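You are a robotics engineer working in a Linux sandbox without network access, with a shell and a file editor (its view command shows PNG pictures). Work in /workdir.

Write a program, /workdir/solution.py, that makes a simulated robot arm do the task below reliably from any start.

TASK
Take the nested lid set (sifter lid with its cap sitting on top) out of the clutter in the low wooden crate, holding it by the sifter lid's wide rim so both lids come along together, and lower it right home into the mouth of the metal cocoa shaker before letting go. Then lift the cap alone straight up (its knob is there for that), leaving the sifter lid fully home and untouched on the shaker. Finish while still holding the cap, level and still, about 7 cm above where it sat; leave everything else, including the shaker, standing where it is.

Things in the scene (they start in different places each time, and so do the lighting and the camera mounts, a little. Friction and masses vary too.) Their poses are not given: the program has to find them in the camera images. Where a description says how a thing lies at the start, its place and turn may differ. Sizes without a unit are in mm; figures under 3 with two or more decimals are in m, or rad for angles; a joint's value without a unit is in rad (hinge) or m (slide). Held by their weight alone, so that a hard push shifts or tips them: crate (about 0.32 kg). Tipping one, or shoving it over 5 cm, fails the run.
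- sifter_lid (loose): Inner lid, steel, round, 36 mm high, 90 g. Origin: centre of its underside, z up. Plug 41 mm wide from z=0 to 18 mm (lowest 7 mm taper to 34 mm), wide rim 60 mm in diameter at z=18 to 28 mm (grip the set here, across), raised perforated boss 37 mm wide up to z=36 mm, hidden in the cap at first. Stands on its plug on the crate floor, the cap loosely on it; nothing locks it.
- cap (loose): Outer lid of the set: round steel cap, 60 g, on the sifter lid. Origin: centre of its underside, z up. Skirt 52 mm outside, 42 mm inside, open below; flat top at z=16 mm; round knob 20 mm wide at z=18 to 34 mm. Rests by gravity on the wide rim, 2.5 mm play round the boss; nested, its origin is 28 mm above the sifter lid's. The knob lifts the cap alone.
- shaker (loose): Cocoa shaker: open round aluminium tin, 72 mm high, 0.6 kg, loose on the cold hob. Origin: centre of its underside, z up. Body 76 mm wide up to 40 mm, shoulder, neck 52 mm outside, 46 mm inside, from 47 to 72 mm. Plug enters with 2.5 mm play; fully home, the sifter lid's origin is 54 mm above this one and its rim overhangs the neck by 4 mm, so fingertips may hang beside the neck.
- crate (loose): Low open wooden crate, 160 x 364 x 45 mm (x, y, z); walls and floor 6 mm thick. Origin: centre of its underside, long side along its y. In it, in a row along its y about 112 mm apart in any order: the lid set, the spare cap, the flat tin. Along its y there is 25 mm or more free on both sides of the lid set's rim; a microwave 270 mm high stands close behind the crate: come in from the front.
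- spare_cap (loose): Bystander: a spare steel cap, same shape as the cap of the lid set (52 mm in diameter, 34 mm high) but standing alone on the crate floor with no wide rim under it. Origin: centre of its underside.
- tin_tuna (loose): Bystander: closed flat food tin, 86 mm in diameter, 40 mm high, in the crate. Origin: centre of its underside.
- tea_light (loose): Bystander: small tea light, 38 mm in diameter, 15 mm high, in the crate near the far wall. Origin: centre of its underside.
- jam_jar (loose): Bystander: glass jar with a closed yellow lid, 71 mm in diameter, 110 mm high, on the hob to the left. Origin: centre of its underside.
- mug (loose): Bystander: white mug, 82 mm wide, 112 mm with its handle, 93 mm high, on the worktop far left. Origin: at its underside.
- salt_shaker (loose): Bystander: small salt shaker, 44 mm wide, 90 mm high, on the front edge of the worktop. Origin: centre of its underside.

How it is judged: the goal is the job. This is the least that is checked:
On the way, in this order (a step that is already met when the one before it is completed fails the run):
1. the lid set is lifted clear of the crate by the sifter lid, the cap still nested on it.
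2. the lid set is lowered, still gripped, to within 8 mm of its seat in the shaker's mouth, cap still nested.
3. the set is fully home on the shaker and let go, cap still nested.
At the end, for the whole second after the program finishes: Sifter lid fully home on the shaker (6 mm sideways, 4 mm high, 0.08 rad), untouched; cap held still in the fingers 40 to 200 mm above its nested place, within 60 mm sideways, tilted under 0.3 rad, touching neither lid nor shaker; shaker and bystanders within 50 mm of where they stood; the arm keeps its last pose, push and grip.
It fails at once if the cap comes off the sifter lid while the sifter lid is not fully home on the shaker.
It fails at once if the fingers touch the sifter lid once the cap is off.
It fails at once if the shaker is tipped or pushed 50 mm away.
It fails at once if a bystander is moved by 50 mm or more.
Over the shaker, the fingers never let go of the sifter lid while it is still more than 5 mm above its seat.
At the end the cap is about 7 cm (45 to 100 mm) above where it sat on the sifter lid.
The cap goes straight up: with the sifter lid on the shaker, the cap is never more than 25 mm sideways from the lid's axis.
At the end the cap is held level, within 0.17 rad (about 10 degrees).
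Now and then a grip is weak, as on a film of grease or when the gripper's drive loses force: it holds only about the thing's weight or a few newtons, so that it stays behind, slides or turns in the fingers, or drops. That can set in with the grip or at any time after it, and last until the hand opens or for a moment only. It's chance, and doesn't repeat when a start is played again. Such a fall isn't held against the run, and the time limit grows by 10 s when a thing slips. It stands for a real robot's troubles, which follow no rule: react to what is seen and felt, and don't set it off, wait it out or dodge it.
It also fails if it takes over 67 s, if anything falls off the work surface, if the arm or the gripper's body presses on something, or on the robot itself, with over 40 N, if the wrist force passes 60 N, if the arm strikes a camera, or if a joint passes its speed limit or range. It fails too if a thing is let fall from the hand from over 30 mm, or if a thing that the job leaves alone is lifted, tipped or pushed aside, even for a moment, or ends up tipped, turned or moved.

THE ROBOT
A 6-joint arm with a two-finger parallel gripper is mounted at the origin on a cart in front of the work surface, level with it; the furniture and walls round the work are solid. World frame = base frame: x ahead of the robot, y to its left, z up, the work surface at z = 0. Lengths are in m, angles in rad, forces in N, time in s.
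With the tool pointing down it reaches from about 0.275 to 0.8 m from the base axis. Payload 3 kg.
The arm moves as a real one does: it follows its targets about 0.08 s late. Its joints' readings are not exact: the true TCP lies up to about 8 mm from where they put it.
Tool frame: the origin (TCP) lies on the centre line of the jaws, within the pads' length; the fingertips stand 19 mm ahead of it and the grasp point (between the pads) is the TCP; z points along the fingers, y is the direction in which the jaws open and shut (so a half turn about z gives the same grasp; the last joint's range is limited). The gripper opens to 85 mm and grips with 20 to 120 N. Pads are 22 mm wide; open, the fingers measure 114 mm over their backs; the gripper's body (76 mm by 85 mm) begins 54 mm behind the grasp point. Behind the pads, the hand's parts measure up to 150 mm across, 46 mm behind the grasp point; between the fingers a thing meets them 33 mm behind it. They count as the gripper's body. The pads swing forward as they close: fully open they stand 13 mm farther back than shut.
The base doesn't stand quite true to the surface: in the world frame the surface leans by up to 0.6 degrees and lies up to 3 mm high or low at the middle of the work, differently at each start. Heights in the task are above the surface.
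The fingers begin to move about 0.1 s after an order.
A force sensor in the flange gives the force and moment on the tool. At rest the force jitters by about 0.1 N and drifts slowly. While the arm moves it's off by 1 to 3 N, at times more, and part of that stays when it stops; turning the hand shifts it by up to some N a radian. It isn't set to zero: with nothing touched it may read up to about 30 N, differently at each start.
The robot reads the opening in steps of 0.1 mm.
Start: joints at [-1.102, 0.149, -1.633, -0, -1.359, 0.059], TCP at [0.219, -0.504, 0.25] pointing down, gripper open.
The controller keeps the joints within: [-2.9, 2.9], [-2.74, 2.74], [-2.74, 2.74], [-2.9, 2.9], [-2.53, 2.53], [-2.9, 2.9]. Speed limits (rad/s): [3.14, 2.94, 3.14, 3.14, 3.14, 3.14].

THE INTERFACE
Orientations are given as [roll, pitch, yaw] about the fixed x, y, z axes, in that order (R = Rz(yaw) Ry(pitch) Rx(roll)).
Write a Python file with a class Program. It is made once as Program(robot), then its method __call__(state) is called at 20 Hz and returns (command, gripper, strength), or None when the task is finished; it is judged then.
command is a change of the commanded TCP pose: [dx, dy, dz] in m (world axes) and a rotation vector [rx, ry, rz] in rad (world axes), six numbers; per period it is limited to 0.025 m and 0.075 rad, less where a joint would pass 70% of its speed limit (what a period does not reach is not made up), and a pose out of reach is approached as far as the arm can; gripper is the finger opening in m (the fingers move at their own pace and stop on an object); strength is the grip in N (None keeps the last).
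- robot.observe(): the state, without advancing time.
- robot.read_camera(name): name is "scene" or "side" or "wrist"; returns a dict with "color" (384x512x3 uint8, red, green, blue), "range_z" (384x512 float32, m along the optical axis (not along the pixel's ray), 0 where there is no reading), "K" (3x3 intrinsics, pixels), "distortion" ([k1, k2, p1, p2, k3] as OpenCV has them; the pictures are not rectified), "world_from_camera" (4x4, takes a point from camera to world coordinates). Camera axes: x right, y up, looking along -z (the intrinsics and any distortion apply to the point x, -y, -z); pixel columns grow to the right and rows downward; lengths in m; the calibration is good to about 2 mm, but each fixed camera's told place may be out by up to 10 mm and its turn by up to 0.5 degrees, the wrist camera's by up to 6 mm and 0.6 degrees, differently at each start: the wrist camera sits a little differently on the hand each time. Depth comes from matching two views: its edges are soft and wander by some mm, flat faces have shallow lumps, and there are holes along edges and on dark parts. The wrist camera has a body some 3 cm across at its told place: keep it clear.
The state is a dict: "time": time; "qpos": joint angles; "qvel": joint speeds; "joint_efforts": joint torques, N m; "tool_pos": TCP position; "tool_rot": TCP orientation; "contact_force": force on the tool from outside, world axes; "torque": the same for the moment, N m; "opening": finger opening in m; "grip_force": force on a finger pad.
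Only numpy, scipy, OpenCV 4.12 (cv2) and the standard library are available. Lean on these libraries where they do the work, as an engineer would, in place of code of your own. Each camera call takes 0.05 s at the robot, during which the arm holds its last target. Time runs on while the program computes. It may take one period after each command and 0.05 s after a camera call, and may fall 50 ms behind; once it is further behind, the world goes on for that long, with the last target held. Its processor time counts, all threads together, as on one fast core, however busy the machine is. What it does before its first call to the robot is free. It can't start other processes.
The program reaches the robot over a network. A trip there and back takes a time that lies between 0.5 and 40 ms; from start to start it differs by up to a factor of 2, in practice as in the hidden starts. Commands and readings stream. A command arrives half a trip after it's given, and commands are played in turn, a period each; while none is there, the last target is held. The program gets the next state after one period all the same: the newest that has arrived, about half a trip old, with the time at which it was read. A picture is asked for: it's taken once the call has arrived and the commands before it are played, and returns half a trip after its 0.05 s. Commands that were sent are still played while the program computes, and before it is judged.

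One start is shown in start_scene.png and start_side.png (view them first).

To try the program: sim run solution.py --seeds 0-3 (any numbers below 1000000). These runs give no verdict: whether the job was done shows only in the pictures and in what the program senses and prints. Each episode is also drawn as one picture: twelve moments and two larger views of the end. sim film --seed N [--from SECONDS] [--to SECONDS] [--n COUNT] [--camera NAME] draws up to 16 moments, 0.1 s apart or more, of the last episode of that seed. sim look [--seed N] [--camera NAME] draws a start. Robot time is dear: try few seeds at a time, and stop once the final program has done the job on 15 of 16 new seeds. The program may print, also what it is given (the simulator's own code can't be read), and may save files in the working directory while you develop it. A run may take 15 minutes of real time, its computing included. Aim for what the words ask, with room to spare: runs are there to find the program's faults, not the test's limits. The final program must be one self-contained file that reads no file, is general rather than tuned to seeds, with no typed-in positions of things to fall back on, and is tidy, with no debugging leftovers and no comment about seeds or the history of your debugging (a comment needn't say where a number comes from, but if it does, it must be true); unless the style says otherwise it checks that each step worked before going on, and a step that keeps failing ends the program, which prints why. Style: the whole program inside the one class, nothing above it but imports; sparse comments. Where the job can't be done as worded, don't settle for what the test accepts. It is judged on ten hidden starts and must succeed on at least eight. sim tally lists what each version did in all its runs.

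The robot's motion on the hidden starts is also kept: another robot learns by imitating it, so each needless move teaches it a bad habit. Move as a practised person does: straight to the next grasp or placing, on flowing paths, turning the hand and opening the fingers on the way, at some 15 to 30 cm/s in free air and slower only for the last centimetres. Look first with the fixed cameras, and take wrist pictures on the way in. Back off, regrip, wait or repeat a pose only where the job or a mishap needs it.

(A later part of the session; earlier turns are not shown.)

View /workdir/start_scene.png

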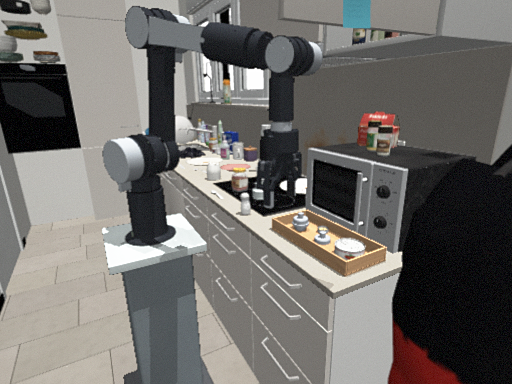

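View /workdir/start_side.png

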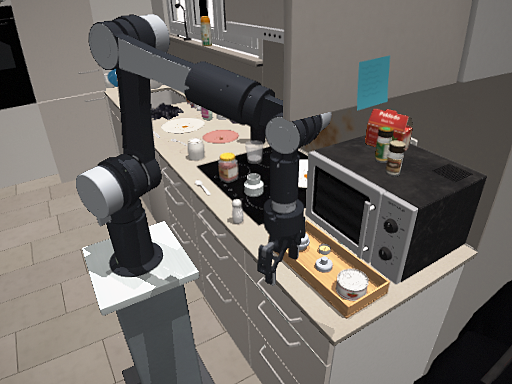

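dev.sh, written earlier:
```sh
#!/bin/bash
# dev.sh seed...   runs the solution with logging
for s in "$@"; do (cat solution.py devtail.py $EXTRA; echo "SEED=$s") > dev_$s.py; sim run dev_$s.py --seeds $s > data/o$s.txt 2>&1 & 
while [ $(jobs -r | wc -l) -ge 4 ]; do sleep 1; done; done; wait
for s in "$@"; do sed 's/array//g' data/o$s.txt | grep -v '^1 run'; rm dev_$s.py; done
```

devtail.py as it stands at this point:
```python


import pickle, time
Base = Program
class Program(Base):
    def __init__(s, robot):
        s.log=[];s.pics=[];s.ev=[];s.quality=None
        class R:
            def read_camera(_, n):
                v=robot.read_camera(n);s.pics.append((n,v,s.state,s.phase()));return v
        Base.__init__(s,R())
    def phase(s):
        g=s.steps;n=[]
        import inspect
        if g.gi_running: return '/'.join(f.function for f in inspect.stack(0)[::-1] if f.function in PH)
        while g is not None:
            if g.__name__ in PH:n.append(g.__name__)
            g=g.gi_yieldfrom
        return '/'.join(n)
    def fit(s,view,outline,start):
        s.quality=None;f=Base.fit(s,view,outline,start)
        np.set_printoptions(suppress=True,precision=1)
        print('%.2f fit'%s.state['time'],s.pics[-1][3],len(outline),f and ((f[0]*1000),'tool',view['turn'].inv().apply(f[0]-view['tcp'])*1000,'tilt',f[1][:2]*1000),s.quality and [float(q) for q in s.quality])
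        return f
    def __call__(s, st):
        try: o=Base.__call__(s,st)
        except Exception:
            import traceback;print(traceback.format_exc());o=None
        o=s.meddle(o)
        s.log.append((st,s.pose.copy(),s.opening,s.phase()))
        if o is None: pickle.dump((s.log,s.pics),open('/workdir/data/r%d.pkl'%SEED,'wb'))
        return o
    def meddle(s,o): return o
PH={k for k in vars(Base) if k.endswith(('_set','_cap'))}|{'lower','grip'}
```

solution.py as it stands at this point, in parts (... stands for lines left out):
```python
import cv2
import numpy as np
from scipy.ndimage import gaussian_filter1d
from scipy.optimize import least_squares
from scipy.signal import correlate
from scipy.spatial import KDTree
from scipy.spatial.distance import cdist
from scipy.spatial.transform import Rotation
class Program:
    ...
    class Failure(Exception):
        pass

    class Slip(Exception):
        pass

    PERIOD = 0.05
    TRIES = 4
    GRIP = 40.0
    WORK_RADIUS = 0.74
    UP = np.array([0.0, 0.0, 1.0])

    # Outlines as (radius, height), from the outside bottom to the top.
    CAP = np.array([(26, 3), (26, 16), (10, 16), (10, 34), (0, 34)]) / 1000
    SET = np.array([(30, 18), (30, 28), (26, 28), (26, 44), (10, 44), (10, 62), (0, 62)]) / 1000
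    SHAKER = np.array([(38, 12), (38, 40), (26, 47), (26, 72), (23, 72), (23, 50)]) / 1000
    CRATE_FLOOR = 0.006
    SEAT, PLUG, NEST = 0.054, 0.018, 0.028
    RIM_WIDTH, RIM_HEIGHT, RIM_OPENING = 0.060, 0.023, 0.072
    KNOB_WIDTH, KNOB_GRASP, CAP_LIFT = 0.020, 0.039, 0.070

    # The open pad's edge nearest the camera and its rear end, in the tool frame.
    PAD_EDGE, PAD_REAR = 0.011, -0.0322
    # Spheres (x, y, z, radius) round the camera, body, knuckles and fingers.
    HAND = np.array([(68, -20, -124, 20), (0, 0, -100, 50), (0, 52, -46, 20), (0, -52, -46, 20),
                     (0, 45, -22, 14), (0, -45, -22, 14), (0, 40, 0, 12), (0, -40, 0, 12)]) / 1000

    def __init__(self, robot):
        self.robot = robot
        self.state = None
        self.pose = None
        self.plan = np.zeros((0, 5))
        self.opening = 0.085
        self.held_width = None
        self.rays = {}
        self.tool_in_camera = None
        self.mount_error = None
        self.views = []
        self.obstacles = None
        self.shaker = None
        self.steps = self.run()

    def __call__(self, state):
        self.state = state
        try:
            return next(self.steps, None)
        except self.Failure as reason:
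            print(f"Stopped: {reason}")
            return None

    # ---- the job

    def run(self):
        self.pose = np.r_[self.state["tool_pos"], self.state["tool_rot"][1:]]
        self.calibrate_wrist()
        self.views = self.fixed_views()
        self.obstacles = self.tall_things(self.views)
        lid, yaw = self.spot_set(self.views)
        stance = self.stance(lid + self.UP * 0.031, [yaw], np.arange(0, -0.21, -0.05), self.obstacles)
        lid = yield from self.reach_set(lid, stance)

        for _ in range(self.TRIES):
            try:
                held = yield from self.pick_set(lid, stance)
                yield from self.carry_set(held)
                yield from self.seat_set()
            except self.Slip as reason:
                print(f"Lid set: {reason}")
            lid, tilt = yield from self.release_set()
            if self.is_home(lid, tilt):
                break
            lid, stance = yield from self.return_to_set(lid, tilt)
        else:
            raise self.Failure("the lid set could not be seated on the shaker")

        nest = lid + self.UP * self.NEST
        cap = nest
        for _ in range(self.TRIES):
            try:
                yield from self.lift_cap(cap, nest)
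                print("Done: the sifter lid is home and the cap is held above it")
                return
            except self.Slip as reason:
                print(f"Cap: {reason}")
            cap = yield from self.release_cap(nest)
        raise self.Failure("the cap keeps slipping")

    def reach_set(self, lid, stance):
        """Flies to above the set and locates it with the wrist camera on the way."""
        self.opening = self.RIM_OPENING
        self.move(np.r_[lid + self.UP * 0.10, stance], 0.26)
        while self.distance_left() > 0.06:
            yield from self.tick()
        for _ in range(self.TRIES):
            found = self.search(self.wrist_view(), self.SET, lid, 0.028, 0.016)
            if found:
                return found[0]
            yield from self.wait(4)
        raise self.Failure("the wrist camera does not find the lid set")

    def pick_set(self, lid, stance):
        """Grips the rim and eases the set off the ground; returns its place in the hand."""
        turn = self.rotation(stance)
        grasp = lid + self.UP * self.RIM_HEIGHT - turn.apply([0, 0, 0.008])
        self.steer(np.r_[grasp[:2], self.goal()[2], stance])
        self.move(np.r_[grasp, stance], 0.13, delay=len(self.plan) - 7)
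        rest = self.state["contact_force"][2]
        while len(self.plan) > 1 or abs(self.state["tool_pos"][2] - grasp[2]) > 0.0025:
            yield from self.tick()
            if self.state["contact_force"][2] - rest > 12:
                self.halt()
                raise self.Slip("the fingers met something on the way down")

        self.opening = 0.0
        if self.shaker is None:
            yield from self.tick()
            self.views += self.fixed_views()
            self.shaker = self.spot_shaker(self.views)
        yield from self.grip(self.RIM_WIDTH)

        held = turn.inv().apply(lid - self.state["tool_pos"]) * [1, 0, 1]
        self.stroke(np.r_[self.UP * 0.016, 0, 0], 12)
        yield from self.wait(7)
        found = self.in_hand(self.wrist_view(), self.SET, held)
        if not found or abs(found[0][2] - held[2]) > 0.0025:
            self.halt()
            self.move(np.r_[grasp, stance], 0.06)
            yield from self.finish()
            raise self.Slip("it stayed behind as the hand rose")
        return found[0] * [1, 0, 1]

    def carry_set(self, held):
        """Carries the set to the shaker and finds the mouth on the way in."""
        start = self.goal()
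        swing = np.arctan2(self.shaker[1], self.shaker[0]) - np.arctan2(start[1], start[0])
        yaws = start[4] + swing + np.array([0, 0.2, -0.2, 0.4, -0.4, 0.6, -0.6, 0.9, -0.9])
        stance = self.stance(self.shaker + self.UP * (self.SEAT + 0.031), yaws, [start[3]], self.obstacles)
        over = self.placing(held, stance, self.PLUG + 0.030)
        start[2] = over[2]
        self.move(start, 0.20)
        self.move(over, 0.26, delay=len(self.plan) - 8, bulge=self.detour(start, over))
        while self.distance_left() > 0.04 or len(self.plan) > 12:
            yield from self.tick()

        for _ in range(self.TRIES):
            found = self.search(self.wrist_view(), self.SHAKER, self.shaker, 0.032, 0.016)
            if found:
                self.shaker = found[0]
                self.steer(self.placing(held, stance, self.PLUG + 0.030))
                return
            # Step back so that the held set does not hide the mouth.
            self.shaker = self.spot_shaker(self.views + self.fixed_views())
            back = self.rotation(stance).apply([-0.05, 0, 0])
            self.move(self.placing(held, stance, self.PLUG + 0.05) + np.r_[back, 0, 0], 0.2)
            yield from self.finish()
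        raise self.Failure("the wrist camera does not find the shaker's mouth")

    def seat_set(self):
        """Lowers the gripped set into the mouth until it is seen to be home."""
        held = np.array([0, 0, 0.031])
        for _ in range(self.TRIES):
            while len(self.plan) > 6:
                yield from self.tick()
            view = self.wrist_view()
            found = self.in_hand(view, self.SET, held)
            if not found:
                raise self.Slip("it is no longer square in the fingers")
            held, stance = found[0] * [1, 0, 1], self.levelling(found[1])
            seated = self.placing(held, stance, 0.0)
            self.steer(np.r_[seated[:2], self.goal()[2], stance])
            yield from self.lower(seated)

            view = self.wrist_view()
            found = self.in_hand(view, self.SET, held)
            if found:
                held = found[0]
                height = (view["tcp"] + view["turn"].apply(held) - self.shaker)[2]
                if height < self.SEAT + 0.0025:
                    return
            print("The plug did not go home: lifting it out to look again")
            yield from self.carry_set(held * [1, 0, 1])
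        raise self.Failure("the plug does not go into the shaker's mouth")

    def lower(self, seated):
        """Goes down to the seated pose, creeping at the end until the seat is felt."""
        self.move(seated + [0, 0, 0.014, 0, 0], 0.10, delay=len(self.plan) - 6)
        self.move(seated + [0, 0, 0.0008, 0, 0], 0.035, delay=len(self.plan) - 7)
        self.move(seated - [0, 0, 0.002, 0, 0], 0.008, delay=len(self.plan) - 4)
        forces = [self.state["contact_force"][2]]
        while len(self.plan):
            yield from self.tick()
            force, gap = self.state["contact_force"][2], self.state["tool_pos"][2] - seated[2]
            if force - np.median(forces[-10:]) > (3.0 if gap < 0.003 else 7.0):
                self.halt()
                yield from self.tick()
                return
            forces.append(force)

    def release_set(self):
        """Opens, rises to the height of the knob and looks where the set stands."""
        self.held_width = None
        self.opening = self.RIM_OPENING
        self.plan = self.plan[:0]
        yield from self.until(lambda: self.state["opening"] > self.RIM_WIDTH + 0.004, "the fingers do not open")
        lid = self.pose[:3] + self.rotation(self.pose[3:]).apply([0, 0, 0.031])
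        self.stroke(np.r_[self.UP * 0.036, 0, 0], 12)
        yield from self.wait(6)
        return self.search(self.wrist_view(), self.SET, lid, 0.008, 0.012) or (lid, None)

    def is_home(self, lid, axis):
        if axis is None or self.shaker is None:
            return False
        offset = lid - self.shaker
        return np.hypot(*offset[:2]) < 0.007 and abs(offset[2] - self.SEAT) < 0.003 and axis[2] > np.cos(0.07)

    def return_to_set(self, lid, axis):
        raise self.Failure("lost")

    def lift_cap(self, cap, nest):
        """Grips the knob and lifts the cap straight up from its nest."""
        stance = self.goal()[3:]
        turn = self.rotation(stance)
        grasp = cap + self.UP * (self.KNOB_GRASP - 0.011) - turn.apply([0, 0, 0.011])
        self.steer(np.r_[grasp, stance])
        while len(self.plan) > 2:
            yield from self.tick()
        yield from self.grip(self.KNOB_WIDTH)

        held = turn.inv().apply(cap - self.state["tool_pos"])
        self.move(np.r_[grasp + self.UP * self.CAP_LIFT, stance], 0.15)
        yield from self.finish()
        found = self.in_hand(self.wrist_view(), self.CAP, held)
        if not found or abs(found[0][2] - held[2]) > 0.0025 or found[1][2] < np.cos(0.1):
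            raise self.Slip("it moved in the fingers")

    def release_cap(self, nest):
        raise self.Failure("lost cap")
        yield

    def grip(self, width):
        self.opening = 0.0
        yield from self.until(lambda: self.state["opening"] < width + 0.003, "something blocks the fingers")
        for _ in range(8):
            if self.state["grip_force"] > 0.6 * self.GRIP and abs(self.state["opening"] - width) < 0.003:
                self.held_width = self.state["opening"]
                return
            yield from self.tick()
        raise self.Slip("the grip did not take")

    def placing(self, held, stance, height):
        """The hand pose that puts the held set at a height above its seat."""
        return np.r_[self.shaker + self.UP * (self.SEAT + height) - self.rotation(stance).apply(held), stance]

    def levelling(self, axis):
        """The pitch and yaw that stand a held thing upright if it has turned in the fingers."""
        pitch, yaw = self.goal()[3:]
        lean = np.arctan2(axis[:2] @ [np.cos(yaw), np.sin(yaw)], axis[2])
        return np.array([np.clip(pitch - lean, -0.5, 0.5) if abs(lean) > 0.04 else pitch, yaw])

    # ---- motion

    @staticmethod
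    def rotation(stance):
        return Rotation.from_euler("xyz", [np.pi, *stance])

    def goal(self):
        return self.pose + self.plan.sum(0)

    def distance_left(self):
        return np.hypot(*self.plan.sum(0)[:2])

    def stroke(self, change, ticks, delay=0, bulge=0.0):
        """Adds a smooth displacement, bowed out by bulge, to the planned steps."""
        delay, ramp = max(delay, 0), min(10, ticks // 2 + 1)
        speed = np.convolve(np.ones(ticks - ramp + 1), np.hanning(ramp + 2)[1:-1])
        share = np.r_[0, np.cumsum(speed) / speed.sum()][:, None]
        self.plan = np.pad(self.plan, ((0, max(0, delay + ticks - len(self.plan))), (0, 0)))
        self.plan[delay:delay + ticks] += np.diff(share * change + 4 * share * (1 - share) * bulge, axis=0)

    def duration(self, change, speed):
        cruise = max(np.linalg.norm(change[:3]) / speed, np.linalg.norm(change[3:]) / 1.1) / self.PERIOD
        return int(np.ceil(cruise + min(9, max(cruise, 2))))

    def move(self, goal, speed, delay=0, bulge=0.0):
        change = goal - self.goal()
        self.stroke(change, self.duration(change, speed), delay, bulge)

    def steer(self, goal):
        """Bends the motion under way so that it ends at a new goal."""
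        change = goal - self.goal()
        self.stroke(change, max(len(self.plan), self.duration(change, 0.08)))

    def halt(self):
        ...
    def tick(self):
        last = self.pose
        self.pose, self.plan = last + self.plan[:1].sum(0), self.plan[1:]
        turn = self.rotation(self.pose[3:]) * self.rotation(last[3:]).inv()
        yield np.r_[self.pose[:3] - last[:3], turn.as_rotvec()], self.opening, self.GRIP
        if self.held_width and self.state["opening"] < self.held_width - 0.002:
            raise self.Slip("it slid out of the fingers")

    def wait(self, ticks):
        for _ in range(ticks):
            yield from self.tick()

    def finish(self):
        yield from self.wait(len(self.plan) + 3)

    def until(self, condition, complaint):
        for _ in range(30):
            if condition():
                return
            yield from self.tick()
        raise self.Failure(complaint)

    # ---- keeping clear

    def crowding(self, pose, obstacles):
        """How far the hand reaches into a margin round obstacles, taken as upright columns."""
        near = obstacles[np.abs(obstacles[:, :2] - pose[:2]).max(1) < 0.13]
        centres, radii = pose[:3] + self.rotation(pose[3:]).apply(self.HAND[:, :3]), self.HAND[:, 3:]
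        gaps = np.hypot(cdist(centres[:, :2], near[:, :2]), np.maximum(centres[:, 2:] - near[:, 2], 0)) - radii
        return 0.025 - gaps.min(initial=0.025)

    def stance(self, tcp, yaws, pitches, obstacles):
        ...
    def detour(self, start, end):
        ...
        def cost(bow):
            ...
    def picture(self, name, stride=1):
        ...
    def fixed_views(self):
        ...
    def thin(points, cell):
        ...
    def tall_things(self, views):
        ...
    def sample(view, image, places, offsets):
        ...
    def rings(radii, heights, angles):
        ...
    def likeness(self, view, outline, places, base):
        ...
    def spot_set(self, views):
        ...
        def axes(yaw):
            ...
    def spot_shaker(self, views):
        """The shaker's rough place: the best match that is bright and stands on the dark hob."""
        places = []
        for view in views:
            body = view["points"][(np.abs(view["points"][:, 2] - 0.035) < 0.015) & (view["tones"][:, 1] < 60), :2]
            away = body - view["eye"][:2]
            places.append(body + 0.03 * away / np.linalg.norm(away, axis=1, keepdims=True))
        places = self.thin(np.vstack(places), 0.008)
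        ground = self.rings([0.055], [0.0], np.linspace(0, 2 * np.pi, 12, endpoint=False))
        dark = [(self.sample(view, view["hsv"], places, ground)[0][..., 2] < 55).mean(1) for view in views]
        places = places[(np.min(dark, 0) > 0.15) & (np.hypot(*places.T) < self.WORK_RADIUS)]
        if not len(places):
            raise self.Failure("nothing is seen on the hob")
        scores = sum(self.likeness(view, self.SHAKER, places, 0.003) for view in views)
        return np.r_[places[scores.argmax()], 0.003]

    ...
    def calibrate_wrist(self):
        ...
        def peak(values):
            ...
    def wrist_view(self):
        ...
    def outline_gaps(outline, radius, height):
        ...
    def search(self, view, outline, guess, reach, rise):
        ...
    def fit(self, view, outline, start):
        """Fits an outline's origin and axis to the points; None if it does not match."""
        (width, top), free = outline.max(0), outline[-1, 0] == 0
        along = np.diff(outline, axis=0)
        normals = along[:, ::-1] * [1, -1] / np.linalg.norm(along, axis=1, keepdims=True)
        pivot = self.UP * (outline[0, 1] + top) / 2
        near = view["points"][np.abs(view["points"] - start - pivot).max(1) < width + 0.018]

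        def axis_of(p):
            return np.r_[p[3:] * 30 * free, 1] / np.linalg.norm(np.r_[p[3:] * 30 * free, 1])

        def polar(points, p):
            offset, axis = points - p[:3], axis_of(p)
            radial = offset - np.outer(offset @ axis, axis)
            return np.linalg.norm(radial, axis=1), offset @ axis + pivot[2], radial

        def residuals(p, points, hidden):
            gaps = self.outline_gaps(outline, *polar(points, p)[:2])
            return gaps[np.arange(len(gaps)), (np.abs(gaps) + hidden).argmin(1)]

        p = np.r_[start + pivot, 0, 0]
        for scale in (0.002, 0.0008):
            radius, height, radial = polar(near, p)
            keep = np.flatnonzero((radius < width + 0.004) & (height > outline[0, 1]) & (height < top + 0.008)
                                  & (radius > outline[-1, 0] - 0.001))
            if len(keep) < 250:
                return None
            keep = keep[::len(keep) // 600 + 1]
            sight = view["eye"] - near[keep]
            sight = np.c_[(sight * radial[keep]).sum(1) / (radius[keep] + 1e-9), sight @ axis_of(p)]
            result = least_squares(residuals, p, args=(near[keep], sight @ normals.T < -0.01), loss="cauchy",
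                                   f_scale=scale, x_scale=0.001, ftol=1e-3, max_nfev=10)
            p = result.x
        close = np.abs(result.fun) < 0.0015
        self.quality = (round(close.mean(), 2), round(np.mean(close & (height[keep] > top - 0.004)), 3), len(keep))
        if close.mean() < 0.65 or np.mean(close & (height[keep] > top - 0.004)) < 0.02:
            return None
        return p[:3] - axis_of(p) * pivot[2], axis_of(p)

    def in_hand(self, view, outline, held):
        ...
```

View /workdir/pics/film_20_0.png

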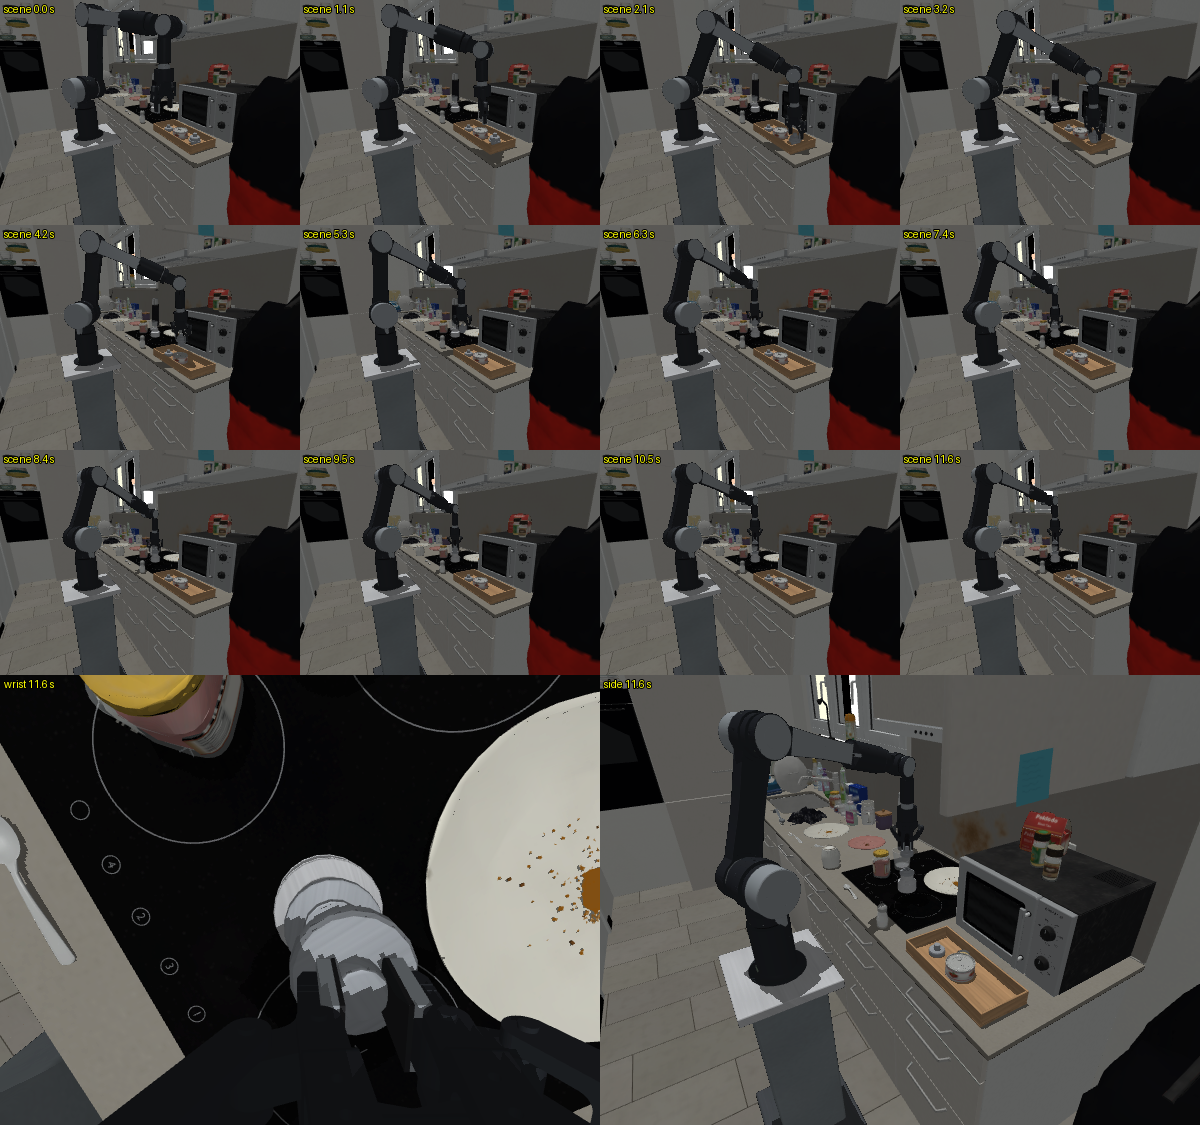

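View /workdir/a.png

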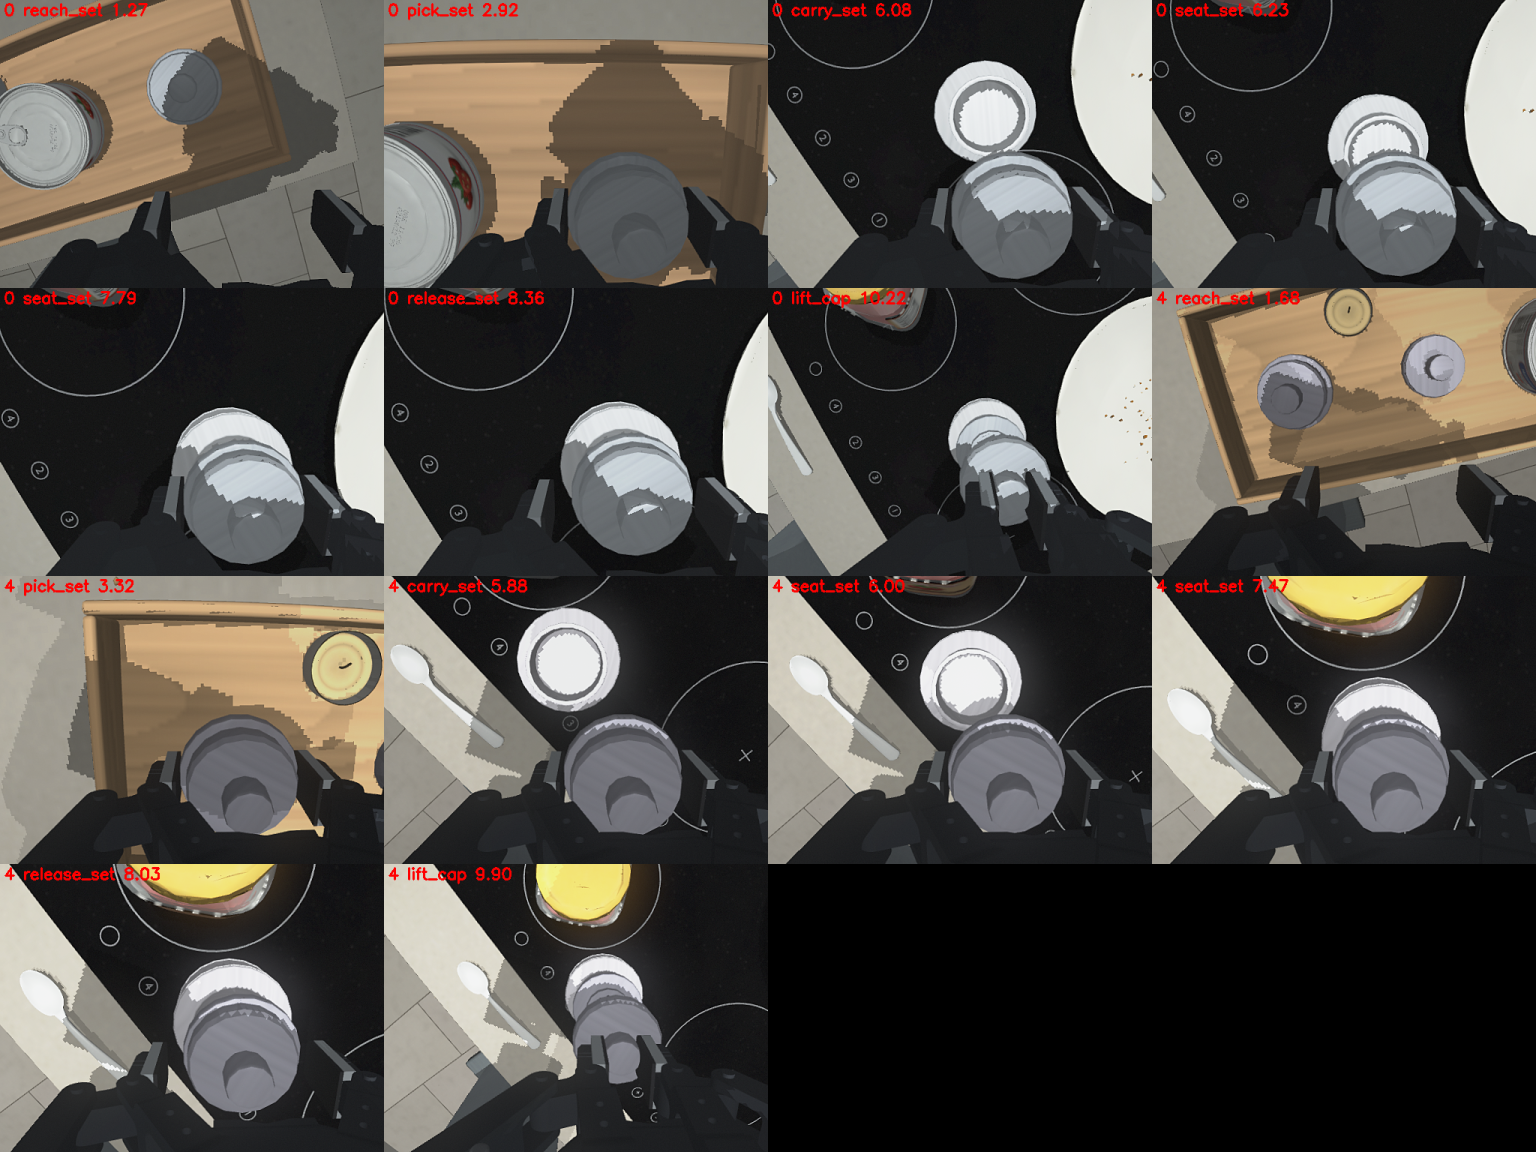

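```bash
cd /workdir; cat > off2.py <<'E'
import pickle,sys,numpy as np
from solution import Program
np.set_printoptions(suppress=True,precision=1,linewidth=200)
class R:
    def read_camera(s,n): return s.d
r=R()
for s in sys.argv[1:]:
    _,pics=pickle.load(open('data/r%s.pkl'%s,'rb'));p=Program(r)
    for i,(n,v,st,ph) in enumerate(pics):
        if n!='wrist':continue
        r.d=v;p.state=st
        if i==0:p.calibrate_wrist();continue
        if ph not in('pick_set','seat_set','carry_set'):continue
        w=p.wrist_view();f=p.fit(w,p.SET,w['tcp']+w['turn'].apply([0,0,.031]))
        h=(w['points']-f[0])@f[1];q=w['turn'].inv().apply(w['points']-np.outer(h,f[1])-w['tcp']);o=w['turn'].inv().apply(f[0]-w['tcp'])
        out=[]
        for a,b in((.019,.022),(.022,.0245),(.0245,.027),(.021,.026)):
            m=(h>a)&(h<b)&(np.abs(q[:,1])<0.018)&(np.abs(q[:,0]-o[0]-.028)<.009)
            out+=[m.sum(),np.median(q[m,0]-np.sqrt(.03**2-q[m,1]**2))*1000]
        print(s,ph,o*1000,np.array(out))
E
python3 off2.py 0 4
```

```text
0 pick_set [-4.2 -0.1 32. ] [15.  -4.3 29.  -4.2 53.  -4.3 61.  -4.2]
0 carry_set [-4.  -0.2 32. ] [10.  -4.5 19.  -4.2 63.  -4.2 50.  -4.2]
0 seat_set [-2.9 -0.3 32.1] [18.  -4.7 17.  -4.3 55.  -4.3 48.  -4.2]
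0 seat_set [-3.  -0.4 32.1] [11.  -4.3 30.  -4.2 59.  -4.4 62.  -4.3]
4 pick_set [-0.4  0.2 31.4] [16.  -0.7 34.  -0.4 63.  -0.6 66.  -0.4]
4 carry_set [-0.6  0.1 31.4] [18.  -1.2 18.  -0.5 59.  -0.7 50.  -0.6]
4 seat_set [ 1.1 -1.4 31.4] [15.  -1.2 21.  -0.9 54.  -0.8 52.  -0.8]
4 seat_set [ 1.  -1.3 31.2] [19.  -1.  31.  -0.6 56.  -0.8 68.  -0.7]
```

```bash
cd /workdir; python3 - <<'E'
s=open('solution.py').read()
a=s.index("    # ---- the job");b=s.index("    # ---- motion")
s=s[:a]+'''    # ---- the job

    def run(self):
        self.pose = np.r_[self.state["tool_pos"], self.state["tool_rot"][1:]]
        self.calibrate_wrist()
        self.views = self.fixed_views()
        self.obstacles = self.tall_things(self.views)
        lid, yaw = self.spot_set(self.views)
        stance = self.stance(lid + self.UP * self.RIM_GRASP, [yaw], np.arange(0, -0.21, -0.05), self.obstacles)
        lid = yield from self.reach(self.SET, lid, stance)
        self.ground = lid[2] - self.CRATE_FLOOR

        for _ in range(self.TRIES):
            try:
                held, axis = yield from self.pick_set(lid, stance)
                if np.linalg.norm(lid - self.seat()) > 0.006:
                    held, axis = yield from self.carry_set(held)
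                yield from self.seat_set(held, axis)
                nest = yield from self.release_set()
                break
            except self.Slip as reason:
                print(f"Lid set: {reason}")
            lid, stance = yield from self.recover(self.SET)
        else:
            raise self.Failure("the lid set could not be seated on the shaker")

        cap, stance = nest, self.goal()[3:]
        for _ in range(self.TRIES):
            try:
                yield from self.lift_cap(cap, stance, nest)
                print("Done: the sifter lid is home and the cap is held above it")
                return
            except self.Slip as reason:
                print(f"Cap: {reason}")
            cap, stance = yield from self.recover(self.CAP)
        raise self.Failure("the cap keeps slipping")

    def reach(self, outline, guess, stance):
        """Flies to above a thing and locates it with the wrist camera on the way."""
        self.opening = self.OPEN
        self.move(np.r_[guess + self.UP * 0.10, stance], 0.27)
        while self.distance_left() > 0.04:
            yield from self.tick()
        for _ in range(self.TRIES):
            found = self.search(self.wrist_view(), outline, guess, 0.028, 0.02)
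            if found:
                return found[0]
            yield from self.wait(4)
        raise self.Failure("the wrist camera does not find the thing to pick up")

    def close_in(self, grasp, stance, lead):
        """Lines up and goes to the height of a grasp; returns when it is within lead of it."""
        self.steer(np.r_[grasp[:2], self.goal()[2], stance])
        self.move(np.r_[grasp, stance], 0.14, delay=len(self.plan) - 9)
        rest = self.state["contact_force"][2]
        for _ in range(len(self.plan) + 6):
            if len(self.plan) < 4 and abs(self.state["tool_pos"][2] - grasp[2]) < lead:
                return
            yield from self.tick()
            if self.state["contact_force"][2] - rest > 12:
                self.halt()
                self.stroke(np.r_[self.UP * 0.05, 0, 0], 14)
                yield from self.finish()
                raise self.Slip("the fingers met something on the way down")

    def grip(self, width):
        self.opening = 0.0
        yield from self.until(lambda: self.state["opening"] < width + 0.003)
        for _ in range(8):
            if self.state["grip_force"] > 0.6 * self.GRIP and abs(self.state["opening"] - width) < 0.004:
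                self.held_width = self.state["opening"]
                return
            yield from self.tick()
        raise self.Slip("the grip did not take")

    def pick_set(self, lid, stance):
        """Grips the rim and eases the set up; returns its place in the hand and its axis."""
        turn = self.rotation(stance)
        grasp = lid + self.UP * self.RIM_HEIGHT - turn.apply([0, 0, self.RIM_GRASP - self.RIM_HEIGHT])
        yield from self.close_in(grasp, stance, 0.003)
        if self.shaker is None:
            self.opening = 0.0
            yield from self.tick()
            self.views += self.fixed_views()
            self.shaker = self.spot_shaker(self.views)
        yield from self.grip(self.RIM_WIDTH)

        # The first rise is short, so that slipping pads cannot leave the rim and take the cap.
        held = turn.inv().apply(lid - self.state["tool_pos"])
        self.stroke(np.r_[self.UP * 0.010, 0, 0], 6)
        yield from self.until(lambda: self.state["tool_pos"][2] > grasp[2] + 0.003)
        found = self.held_set(self.wrist_view(), held)
        if not found or found[0][2] - held[2] > 0.0025:
            self.move(np.r_[grasp, stance], 0.05)
            yield from self.finish()
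            raise self.Slip("it stayed behind as the hand rose")
        return found

    def carry_set(self, held):
        """Carries the set to the shaker and finds the mouth on the way in."""
        start = self.goal()
        swing = np.arctan2(self.shaker[1], self.shaker[0]) - np.arctan2(start[1], start[0])
        yaws = start[4] + swing + np.array([0, 0.2, -0.2, 0.4, -0.4, 0.6, -0.6, 0.9, -0.9])
        stance = self.stance(self.seat() + self.UP * self.RIM_GRASP, yaws, [start[3]], self.obstacles)
        over = self.holding(held, stance, self.seat() + self.UP * self.HOVER)
        start[2] = over[2]
        self.move(start, 0.22)
        self.move(over, 0.27, delay=5, bulge=self.detour(start, over))
        while self.distance_left() > 0.03 or len(self.plan) > 12:
            yield from self.tick()

        for _ in range(self.TRIES):
            view = self.wrist_view()
            mouth, found = self.search(view, self.SHAKER, self.shaker, 0.032, 0.016), self.held_set(view, held)
            if mouth and found:
                self.shaker = mouth[0]
                return found
            if not mouth:
                # Stand back so that the held set does not hide the mouth.
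                self.shaker = self.spot_shaker(self.views + self.fixed_views())
                back = self.rotation(stance).apply([-0.05, 0, 0])
                self.move(self.holding(held, stance, self.seat() + back + self.UP * (self.HOVER + 0.01)), 0.2)
            yield from self.finish()
        raise self.Failure("the wrist camera does not find the shaker's mouth and the set in the hand")

    def seat_set(self, held, axis):
        """Lowers the gripped set into the mouth until it is seen to be home."""
        for _ in range(self.TRIES):
            yield from self.lower(self.holding(held, self.levelling(axis), self.seat()))
            view = self.wrist_view()
            found = self.held_set(view, held)
            if found and (view["tcp"] + view["turn"].apply(found[0]) - self.seat())[2] < 0.0025:
                return
            print("Lid set: the plug did not go home")
            held, axis = yield from self.carry_set(found[0] if found else held)
        raise self.Failure("the plug does not go into the shaker's mouth")

    def lower(self, seated):
        """Lines up and goes down to a seated pose, creeping at the end until the seat is felt."""
        self.steer(np.r_[seated[:2], self.goal()[2], seated[3:]])
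        if self.goal()[2] > seated[2] + 0.016:
            self.move(seated + [0, 0, 0.014, 0, 0], 0.11, delay=len(self.plan) - 6)
        self.move(seated + [0, 0, 0.0005, 0, 0], 0.04, delay=len(self.plan) - 7)
        self.move(seated - [0, 0, 0.003, 0, 0], 0.01, delay=len(self.plan) - 6)
        forces = [self.state["contact_force"][2]]
        while len(self.plan):
            yield from self.tick()
            force, gap = self.state["contact_force"][2], self.state["tool_pos"][2] - seated[2]
            if force - np.median(forces[-10:]) > (3.0 if gap < 0.003 else 7.0):
                self.halt()
                yield from self.tick()
                return
            forces.append(force)

    def let_go(self):
        self.held_width, self.opening = None, self.OPEN
        yield from self.until(lambda: self.state["opening"] > self.RIM_WIDTH + 0.002)

    def release_set(self):
        """Lets go, rises towards the knob and checks the set; returns the nested cap's origin."""
        yield from self.let_go()
        self.stroke(np.r_[self.UP * (self.NEST + self.KNOB_GRASP - self.RIM_GRASP), 0, 0], 11)
        yield from self.wait(7)
        found = self.fit(self.wrist_view(), self.SET, self.seat())
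        if not found:
            raise self.Slip("it is not seen on the shaker")
        offset = found[0] - self.seat()
        if np.hypot(*offset[:2]) > 0.007 or abs(offset[2]) > 0.003 or found[1][2] < np.cos(0.06):
            raise self.Slip("it does not sit home")
        return found[0] + self.UP * self.NEST

    def lift_cap(self, cap, stance, nest):
        """Grips the knob and lifts the cap straight up to its place above the nest."""
        turn = self.rotation(stance)
        grasp = cap + self.UP * self.KNOB_HEIGHT - turn.apply([0, 0, self.KNOB_GRASP - self.KNOB_HEIGHT])
        yield from self.close_in(grasp, stance, 0.012)
        yield from self.grip(self.KNOB_WIDTH)

        held = turn.inv().apply(cap - self.state["tool_pos"])
        top = self.holding(held, stance, nest + self.UP * self.CAP_LIFT)
        self.move(np.r_[grasp[:2], top[2:]], 0.16)
        self.move(top, 0.16, delay=len(self.plan) - 4)
        yield from self.finish()
        found = self.in_hand(self.wrist_view(), self.CAP, held)
        if not found:
            yield from self.wait(4)
            found = self.in_hand(self.wrist_view(), self.CAP, held)
        if not found:
            raise self.Failure("the cap is not seen upright in the fingers")
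        if abs(found[0][2] - held[2]) > 0.0025 or found[1][2] < np.cos(0.1):
            yield from self.lower(self.holding(found[0], self.levelling(found[1]), nest))
            raise self.Slip("it moved in the fingers and was put back")

    def recover(self, outline):
        """After a slip: opens, finds where the thing stands and returns that and a stance to grip it."""
        under, stance = self.state["tool_pos"].copy(), self.pose[3:]
        self.halt()
        yield from self.let_go()
        yield from self.wait(5)
        under[2] = self.ground + 0.045
        found = self.search(self.wrist_view(), outline, under, 0.016, 0.052)
        if found and found[1][2] > np.cos(0.3):
            return found[0], stance

        above = np.r_[under[:2], self.ground + 0.20, stance]
        self.move(np.r_[self.goal()[:2], above[2:]], 0.22)
        self.move(above + np.r_[self.rotation(stance).apply([-0.04, 0, 0]), 0, 0], 0.2, delay=len(self.plan) - 8)
        yield from self.finish()
        view = self.wrist_view()
        found = self.search(view, outline, under, 0.13, 0.052)
        if not found or found[1][2] < np.cos(0.3):
            raise self.Failure("what slipped is not found standing upright")

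        origin, points = found[0], view["points"]
        clutter = points[(points[:, 2] > origin[2] + 0.012) & (np.hypot(*(points - origin)[:, :2].T) > 0.042)]
        obstacles = np.vstack([self.obstacles, self.thin(clutter, 0.006)])
        tcp = origin + self.UP * self.RIM_GRASP
        stance = self.stance(tcp, stance[1] + np.array([0, 1, -1, 2, -2, 3, -3, 4, -4, 5, -5]) * 0.3, [0, -0.2], obstacles)
        if self.crowding(np.r_[tcp, stance], obstacles) > self.MARGIN:
            raise self.Failure("there is no room for the fingers round what slipped")
        return (yield from self.reach(outline, origin, stance)), stance

    def seat(self):
        return self.shaker + self.UP * self.SEAT

    def holding(self, held, stance, place):
        """The hand pose that puts a held thing's origin at a place."""
        return np.r_[place - self.rotation(stance).apply(held), stance]

    def levelling(self, axis):
        """The pitch and yaw that stand a held thing upright if it has turned in the fingers."""
        pitch, yaw = self.goal()[3:]
        lean = np.arctan2(axis[:2] @ [np.cos(yaw), np.sin(yaw)], axis[2])
        return np.array([np.clip(pitch - lean, -0.5, 0.5) if abs(lean) > 0.04 else pitch, yaw])

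'''+s[b:]
s=s.replace('''    SEAT, PLUG, NEST = 0.054, 0.018, 0.028
    RIM_WIDTH, RIM_HEIGHT, RIM_OPENING = 0.060, 0.023, 0.072
    KNOB_WIDTH, KNOB_GRASP, CAP_LIFT = 0.020, 0.039, 0.070
''','''    CRATE_FLOOR, SEAT, NEST = 0.006, 0.054, 0.028
    # Width of the gripped part, then its height and the TCP's above the thing's origin.
    RIM_WIDTH, RIM_HEIGHT, RIM_GRASP = 0.060, 0.023, 0.031
    KNOB_WIDTH, KNOB_HEIGHT, KNOB_GRASP = 0.020, 0.028, 0.039
''').replace("    CRATE_FLOOR = 0.006\n","")
s=s.replace("    GRIP = 40.0\n    WORK_RADIUS = 0.74\n","    GRIP = 30.0\n    OPEN = 0.072\n    HOVER = 0.048\n    CAP_LIFT = 0.070\n    MARGIN = 0.025\n    WORK_RADIUS = 0.74\n")
s=s.replace("0.025 - gaps.min(initial=0.025)","self.MARGIN - gaps.min(initial=self.MARGIN)")
s=s.replace("        self.shaker = None\n","        self.ground = None\n        self.shaker = None\n")
s=s.replace("min(10, ticks // 2 + 1)","min(15, ticks // 2 + 1)").replace("min(9, max(cruise, 2))","min(14, max(cruise, 2))")
s=s.replace('''    def until(self, condition, complaint):
        for _ in range(30):
            if condition():
                return
            yield from self.tick()
        raise self.Failure(complaint)
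''','''    def until(self, condition):
        for _ in range(20):
            if condition():
                return
            yield from self.tick()
''')
s=s.replace("self.held_width - 0.002","self.held_width - 0.004")
s=s.replace("return np.r_[places[scores.argmax()], 0.003]","return np.r_[places[scores.argmax()], self.ground + 0.003]")
s=s.replace('''        self.quality = (round(close.mean(), 2), round(np.mean(close & (height[keep] > top - 0.004)), 3), len(keep))
        if close.mean() < 0.65 or np.mean(close & (height[keep] > top - 0.004)) < 0.02:
''','''        crown = radial[keep][close & (height[keep] > top - 0.004)]
        sectors = np.unique(np.arctan2(crown[:, 1], crown[:, 0]) // (np.pi / 6))
        self.quality = (round(close.mean(), 2), len(sectors), len(keep))
        if close.mean() < 0.55 or len(sectors) < 7:
''')
s+='''
    def held_set(self, view, held):
        """As in_hand, but centred on the rim: the cap has play on it."""
        found = self.in_hand(view, self.SET, held)
        if not found:
            return None
        origin, axis = found[0], view["turn"].inv().apply(found[1])
        points = view["turn"].inv().apply(view["points"] - view["tcp"])
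        heights = (points - origin) @ axis
        x, y, _ = (points - np.outer(heights, axis)).T
        wall = (np.abs(heights - self.RIM_HEIGHT) < 0.003) & (np.abs(y) < 0.018) & (np.abs(x - origin[0] - 0.028) < 0.009)
        centres = x[wall] - np.sqrt((self.RIM_WIDTH / 2) ** 2 - y[wall] ** 2)
        return np.array([np.median(centres) if len(centres) > 15 else origin[0], 0, origin[2]]), found[1]
'''
open('solution.py','w').write(s)
E
sed -i "s/|{'lower','grip'}/-{'held_set'}|{'lower','grip','reach','recover','close_in'}/" devtail.py
./dev.sh 1 2 3 5
```

```text
seed 1: ran (11.59 s)
  peaks (forces smoothed over 0.04 s; joint_speed as a share of its limit): {'wrist_N': 24.31, 'joint_speed': 0.18}
  printed:
    1.77 fit reach 7 (([ 451.3, -259.9,   11.8]), 'tool', ([ 16.5, -51.3, 122.9]), 'tilt', ([5.4, 6.5])) [0.88, 12.0, 508.0]
    3.25 fit pick_set 7 (([ 449.8, -259. ,   12.3]), 'tool', ([ 0.2, -0. , 34.1]), 'tilt', ([5.6, 2.5])) [0.95, 12.0, 569.0]
    Lid set: it stayed behind as the hand rose
    4.26 fit recover 7 (([ 452.4, -260.2,   11.6]), 'tool', ([ 0.3, -0.1, 34. ]), 'tilt', ([0.8, 1.5])) [0.93, 12.0, 581.0]
    4.87 fit pick_set 7 (([ 451.1, -259.3,   13.4]), 'tool', ([ 0.6, -0.2, 33.3]), 'tilt', ([ 4.7, -0.5])) [0.96, 12.0, 579.0]
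    6.67 fit carry_set 6 (([610. ,  24.6,  10.2]), 'tool', ([ 41.2, -20.7, 142.5]), 'tilt', ([0., 0.])) [0.7, 12.0, 553.0]
    6.67 fit carry_set 7 (([577.5,  -8.8, 118.9]), 'tool', ([ 0.4, -0.3, 33.4]), 'tilt', ([-10.5,  -0.3])) [0.96, 12.0, 568.0]
    7.99 fit seat_set 7 (([610.6,  24.7,  64.2]), 'tool', ([ 1. , -0.4, 33.3]), 'tilt', ([-0.5,  0.4])) [0.96, 12.0, 570.0]
    8.56 fit release_set 7 (([610.2,  24.8,  64.2]), 'tool', ([ 5.3,  1.4, 43.5]), 'tilt', ([ 2.7, -0.9])) [0.92, 12.0, 575.0]
    10.22 fit lift_cap 5 (([610.4,  25.2, 163.3]), 'tool', ([-0. ,  0.1, 39.2]), 'tilt', ([9.1, 2.6])) [0.94, 12.0, 467.0]
    Done: the sifter lid is home and the cap is held above it
seed 1 drawn, picture: /workdir/pics/film_21_1.png
seed 2: ran (9.93 s)
  peaks (forces smoothed over 0.04 s; joint_speed as a share of its limit): {'wrist_N': 22.55, 'joint_speed': 0.18}
  printed:
    2.03 fit reach 7 (([ 427.5, -159.3,    8.1]), 'tool', ([ 17.7, -42.6, 119.4]), 'tilt', ([-11.7,   7. ])) [0.88, 12.0, 523.0]
    3.52 fit pick_set 7 (([ 425.1, -158.4,   11.4]), 'tool', ([-1. , -0.4, 32. ]), 'tilt', ([-10.8,  -0.9])) [0.96, 12.0, 563.0]
    5.08 fit carry_set 6 (([497.1,  83.3,  10. ]), 'tool', ([ 23.1, -31.2, 134.1]), 'tilt', ([0., 0.])) [0.78, 12.0, 570.0]
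    5.08 fit carry_set 7 (([484.9,  45.7, 112.1]), 'tool', ([-1.3, -0.6, 31.8]), 'tilt', ([-13.7,  -4.9])) [0.97, 12.0, 558.0]
    6.34 fit seat_set 7 (([497.5,  83.6,  63.6]), 'tool', ([-1.1, -0.5, 31.8]), 'tilt', ([-13.3,  -4.9])) [0.96, 12.0, 562.0]
    6.91 fit release_set 7 (([497.3,  83.4,  63.6]), 'tool', ([ 3.6,  0.9, 43.5]), 'tilt', ([-12.9,  -0.4])) [0.94, 12.0, 554.0]
    8.57 fit lift_cap 5 (([497.2,  82.9, 162.6]), 'tool', ([-0.7,  0.3, 39.8]), 'tilt', ([-5.3,  1.5])) [0.96, 12.0, 581.0]
    Done: the sifter lid is home and the cap is held above it
seed 2 drawn, picture: /workdir/pics/film_22_2.png
seed 3: ran (10.39 s)
  peaks (forces smoothed over 0.04 s; joint_speed as a share of its limit): {'wrist_N': 20.64, 'joint_speed': 0.17}
  printed:
    1.68 fit reach 7 (([ 455.5, -307.6,    7.5]), 'tool', ([ 35.6, -33.6, 129.6]), 'tilt', ([-21.1,  -1. ])) [0.85, 12.0, 509.0]
    3.23 fit pick_set 7 (([ 453.6, -306.8,   10.2]), 'tool', ([-1. , -0.1, 31.7]), 'tilt', ([-9.4, -3.2])) [0.97, 12.0, 599.0]
    5.63 fit carry_set 6 (([531.4, 160.1,   8.9]), 'tool', ([ 23.5, -15.2, 135.2]), 'tilt', ([0., 0.])) [0.77, 9.0, 499.0]
    5.63 fit carry_set 7 (([527.5, 131.3, 112.4]), 'tool', ([-0.9, -0.1, 31.6]), 'tilt', ([-17.8, -16.6])) [0.98, 12.0, 592.0]
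    6.79 fit seat_set 7 (([531.4, 160.3,  63.3]), 'tool', ([-1. , -0.1, 31.5]), 'tilt', ([-5. , -6.3])) [0.95, 12.0, 595.0]
    7.36 fit release_set 7 (([531.4, 160.1,  63.1]), 'tool', ([ 3.2,  3.4, 42.8]), 'tilt', ([-12.5,  -4.8])) [0.94, 12.0, 593.0]
    9.03 fit lift_cap 5 (([531.6, 159.5, 162.1]), 'tool', ([-0.4,  0.3, 39.5]), 'tilt', ([-5.7,  6.7])) [0.95, 12.0, 454.0]
    Done: the sifter lid is home and the cap is held above it
seed 3 drawn, picture: /workdir/pics/film_23_3.png
seed 5: ran (10.1 s)
  peaks (forces smoothed over 0.04 s; joint_speed as a share of its limit): {'wrist_N': 18.56, 'joint_speed': 0.17}
  printed:
    1.58 fit reach 7 (([ 456.9, -354.1,    6.1]), 'tool', ([ 43.4, -35.4, 129.3]), 'tilt', ([-8.7, -2.4])) [0.82, 12.0, 518.0]
    3.18 fit pick_set 7 (([ 454.5, -352.5,   11. ]), 'tool', ([-0.8, -0.8, 31. ]), 'tilt', ([ 6.7, -8.8])) [0.96, 12.0, 538.0]
    5.35 fit carry_set 6 (([535.2,  42.8,   8.6]), 'tool', ([ 32.4, -11.6, 134.1]), 'tilt', ([0., 0.])) [0.73, 10.0, 523.0]
    5.35 fit carry_set 7 (([515.1,  13.6, 111.4]), 'tool', ([-0.8, -0.9, 31. ]), 'tilt', ([ -2.7, -10. ])) [0.97, 12.0, 536.0]
    6.51 fit seat_set 7 (([534.8,  44.7,  63.3]), 'tool', ([-0.7, -0.9, 30.9]), 'tilt', ([ 3.1, -6.4])) [0.96, 12.0, 537.0]
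    7.08 fit release_set 7 (([535.3,  44.6,  63.1]), 'tool', ([ 3.6,  2.4, 42.3]), 'tilt', ([-15.4,  -2.5])) [0.93, 12.0, 564.0]
    8.73 fit lift_cap 5 (([535. ,  44.2, 161.9]), 'tool', ([-0.7, -0.1, 39.8]), 'tilt', ([-1.1,  2.4])) [0.95, 12.0, 562.0]
    Done: the sifter lid is home and the cap is held above it
seed 5 drawn, picture: /workdir/pics/film_24_5.png
```

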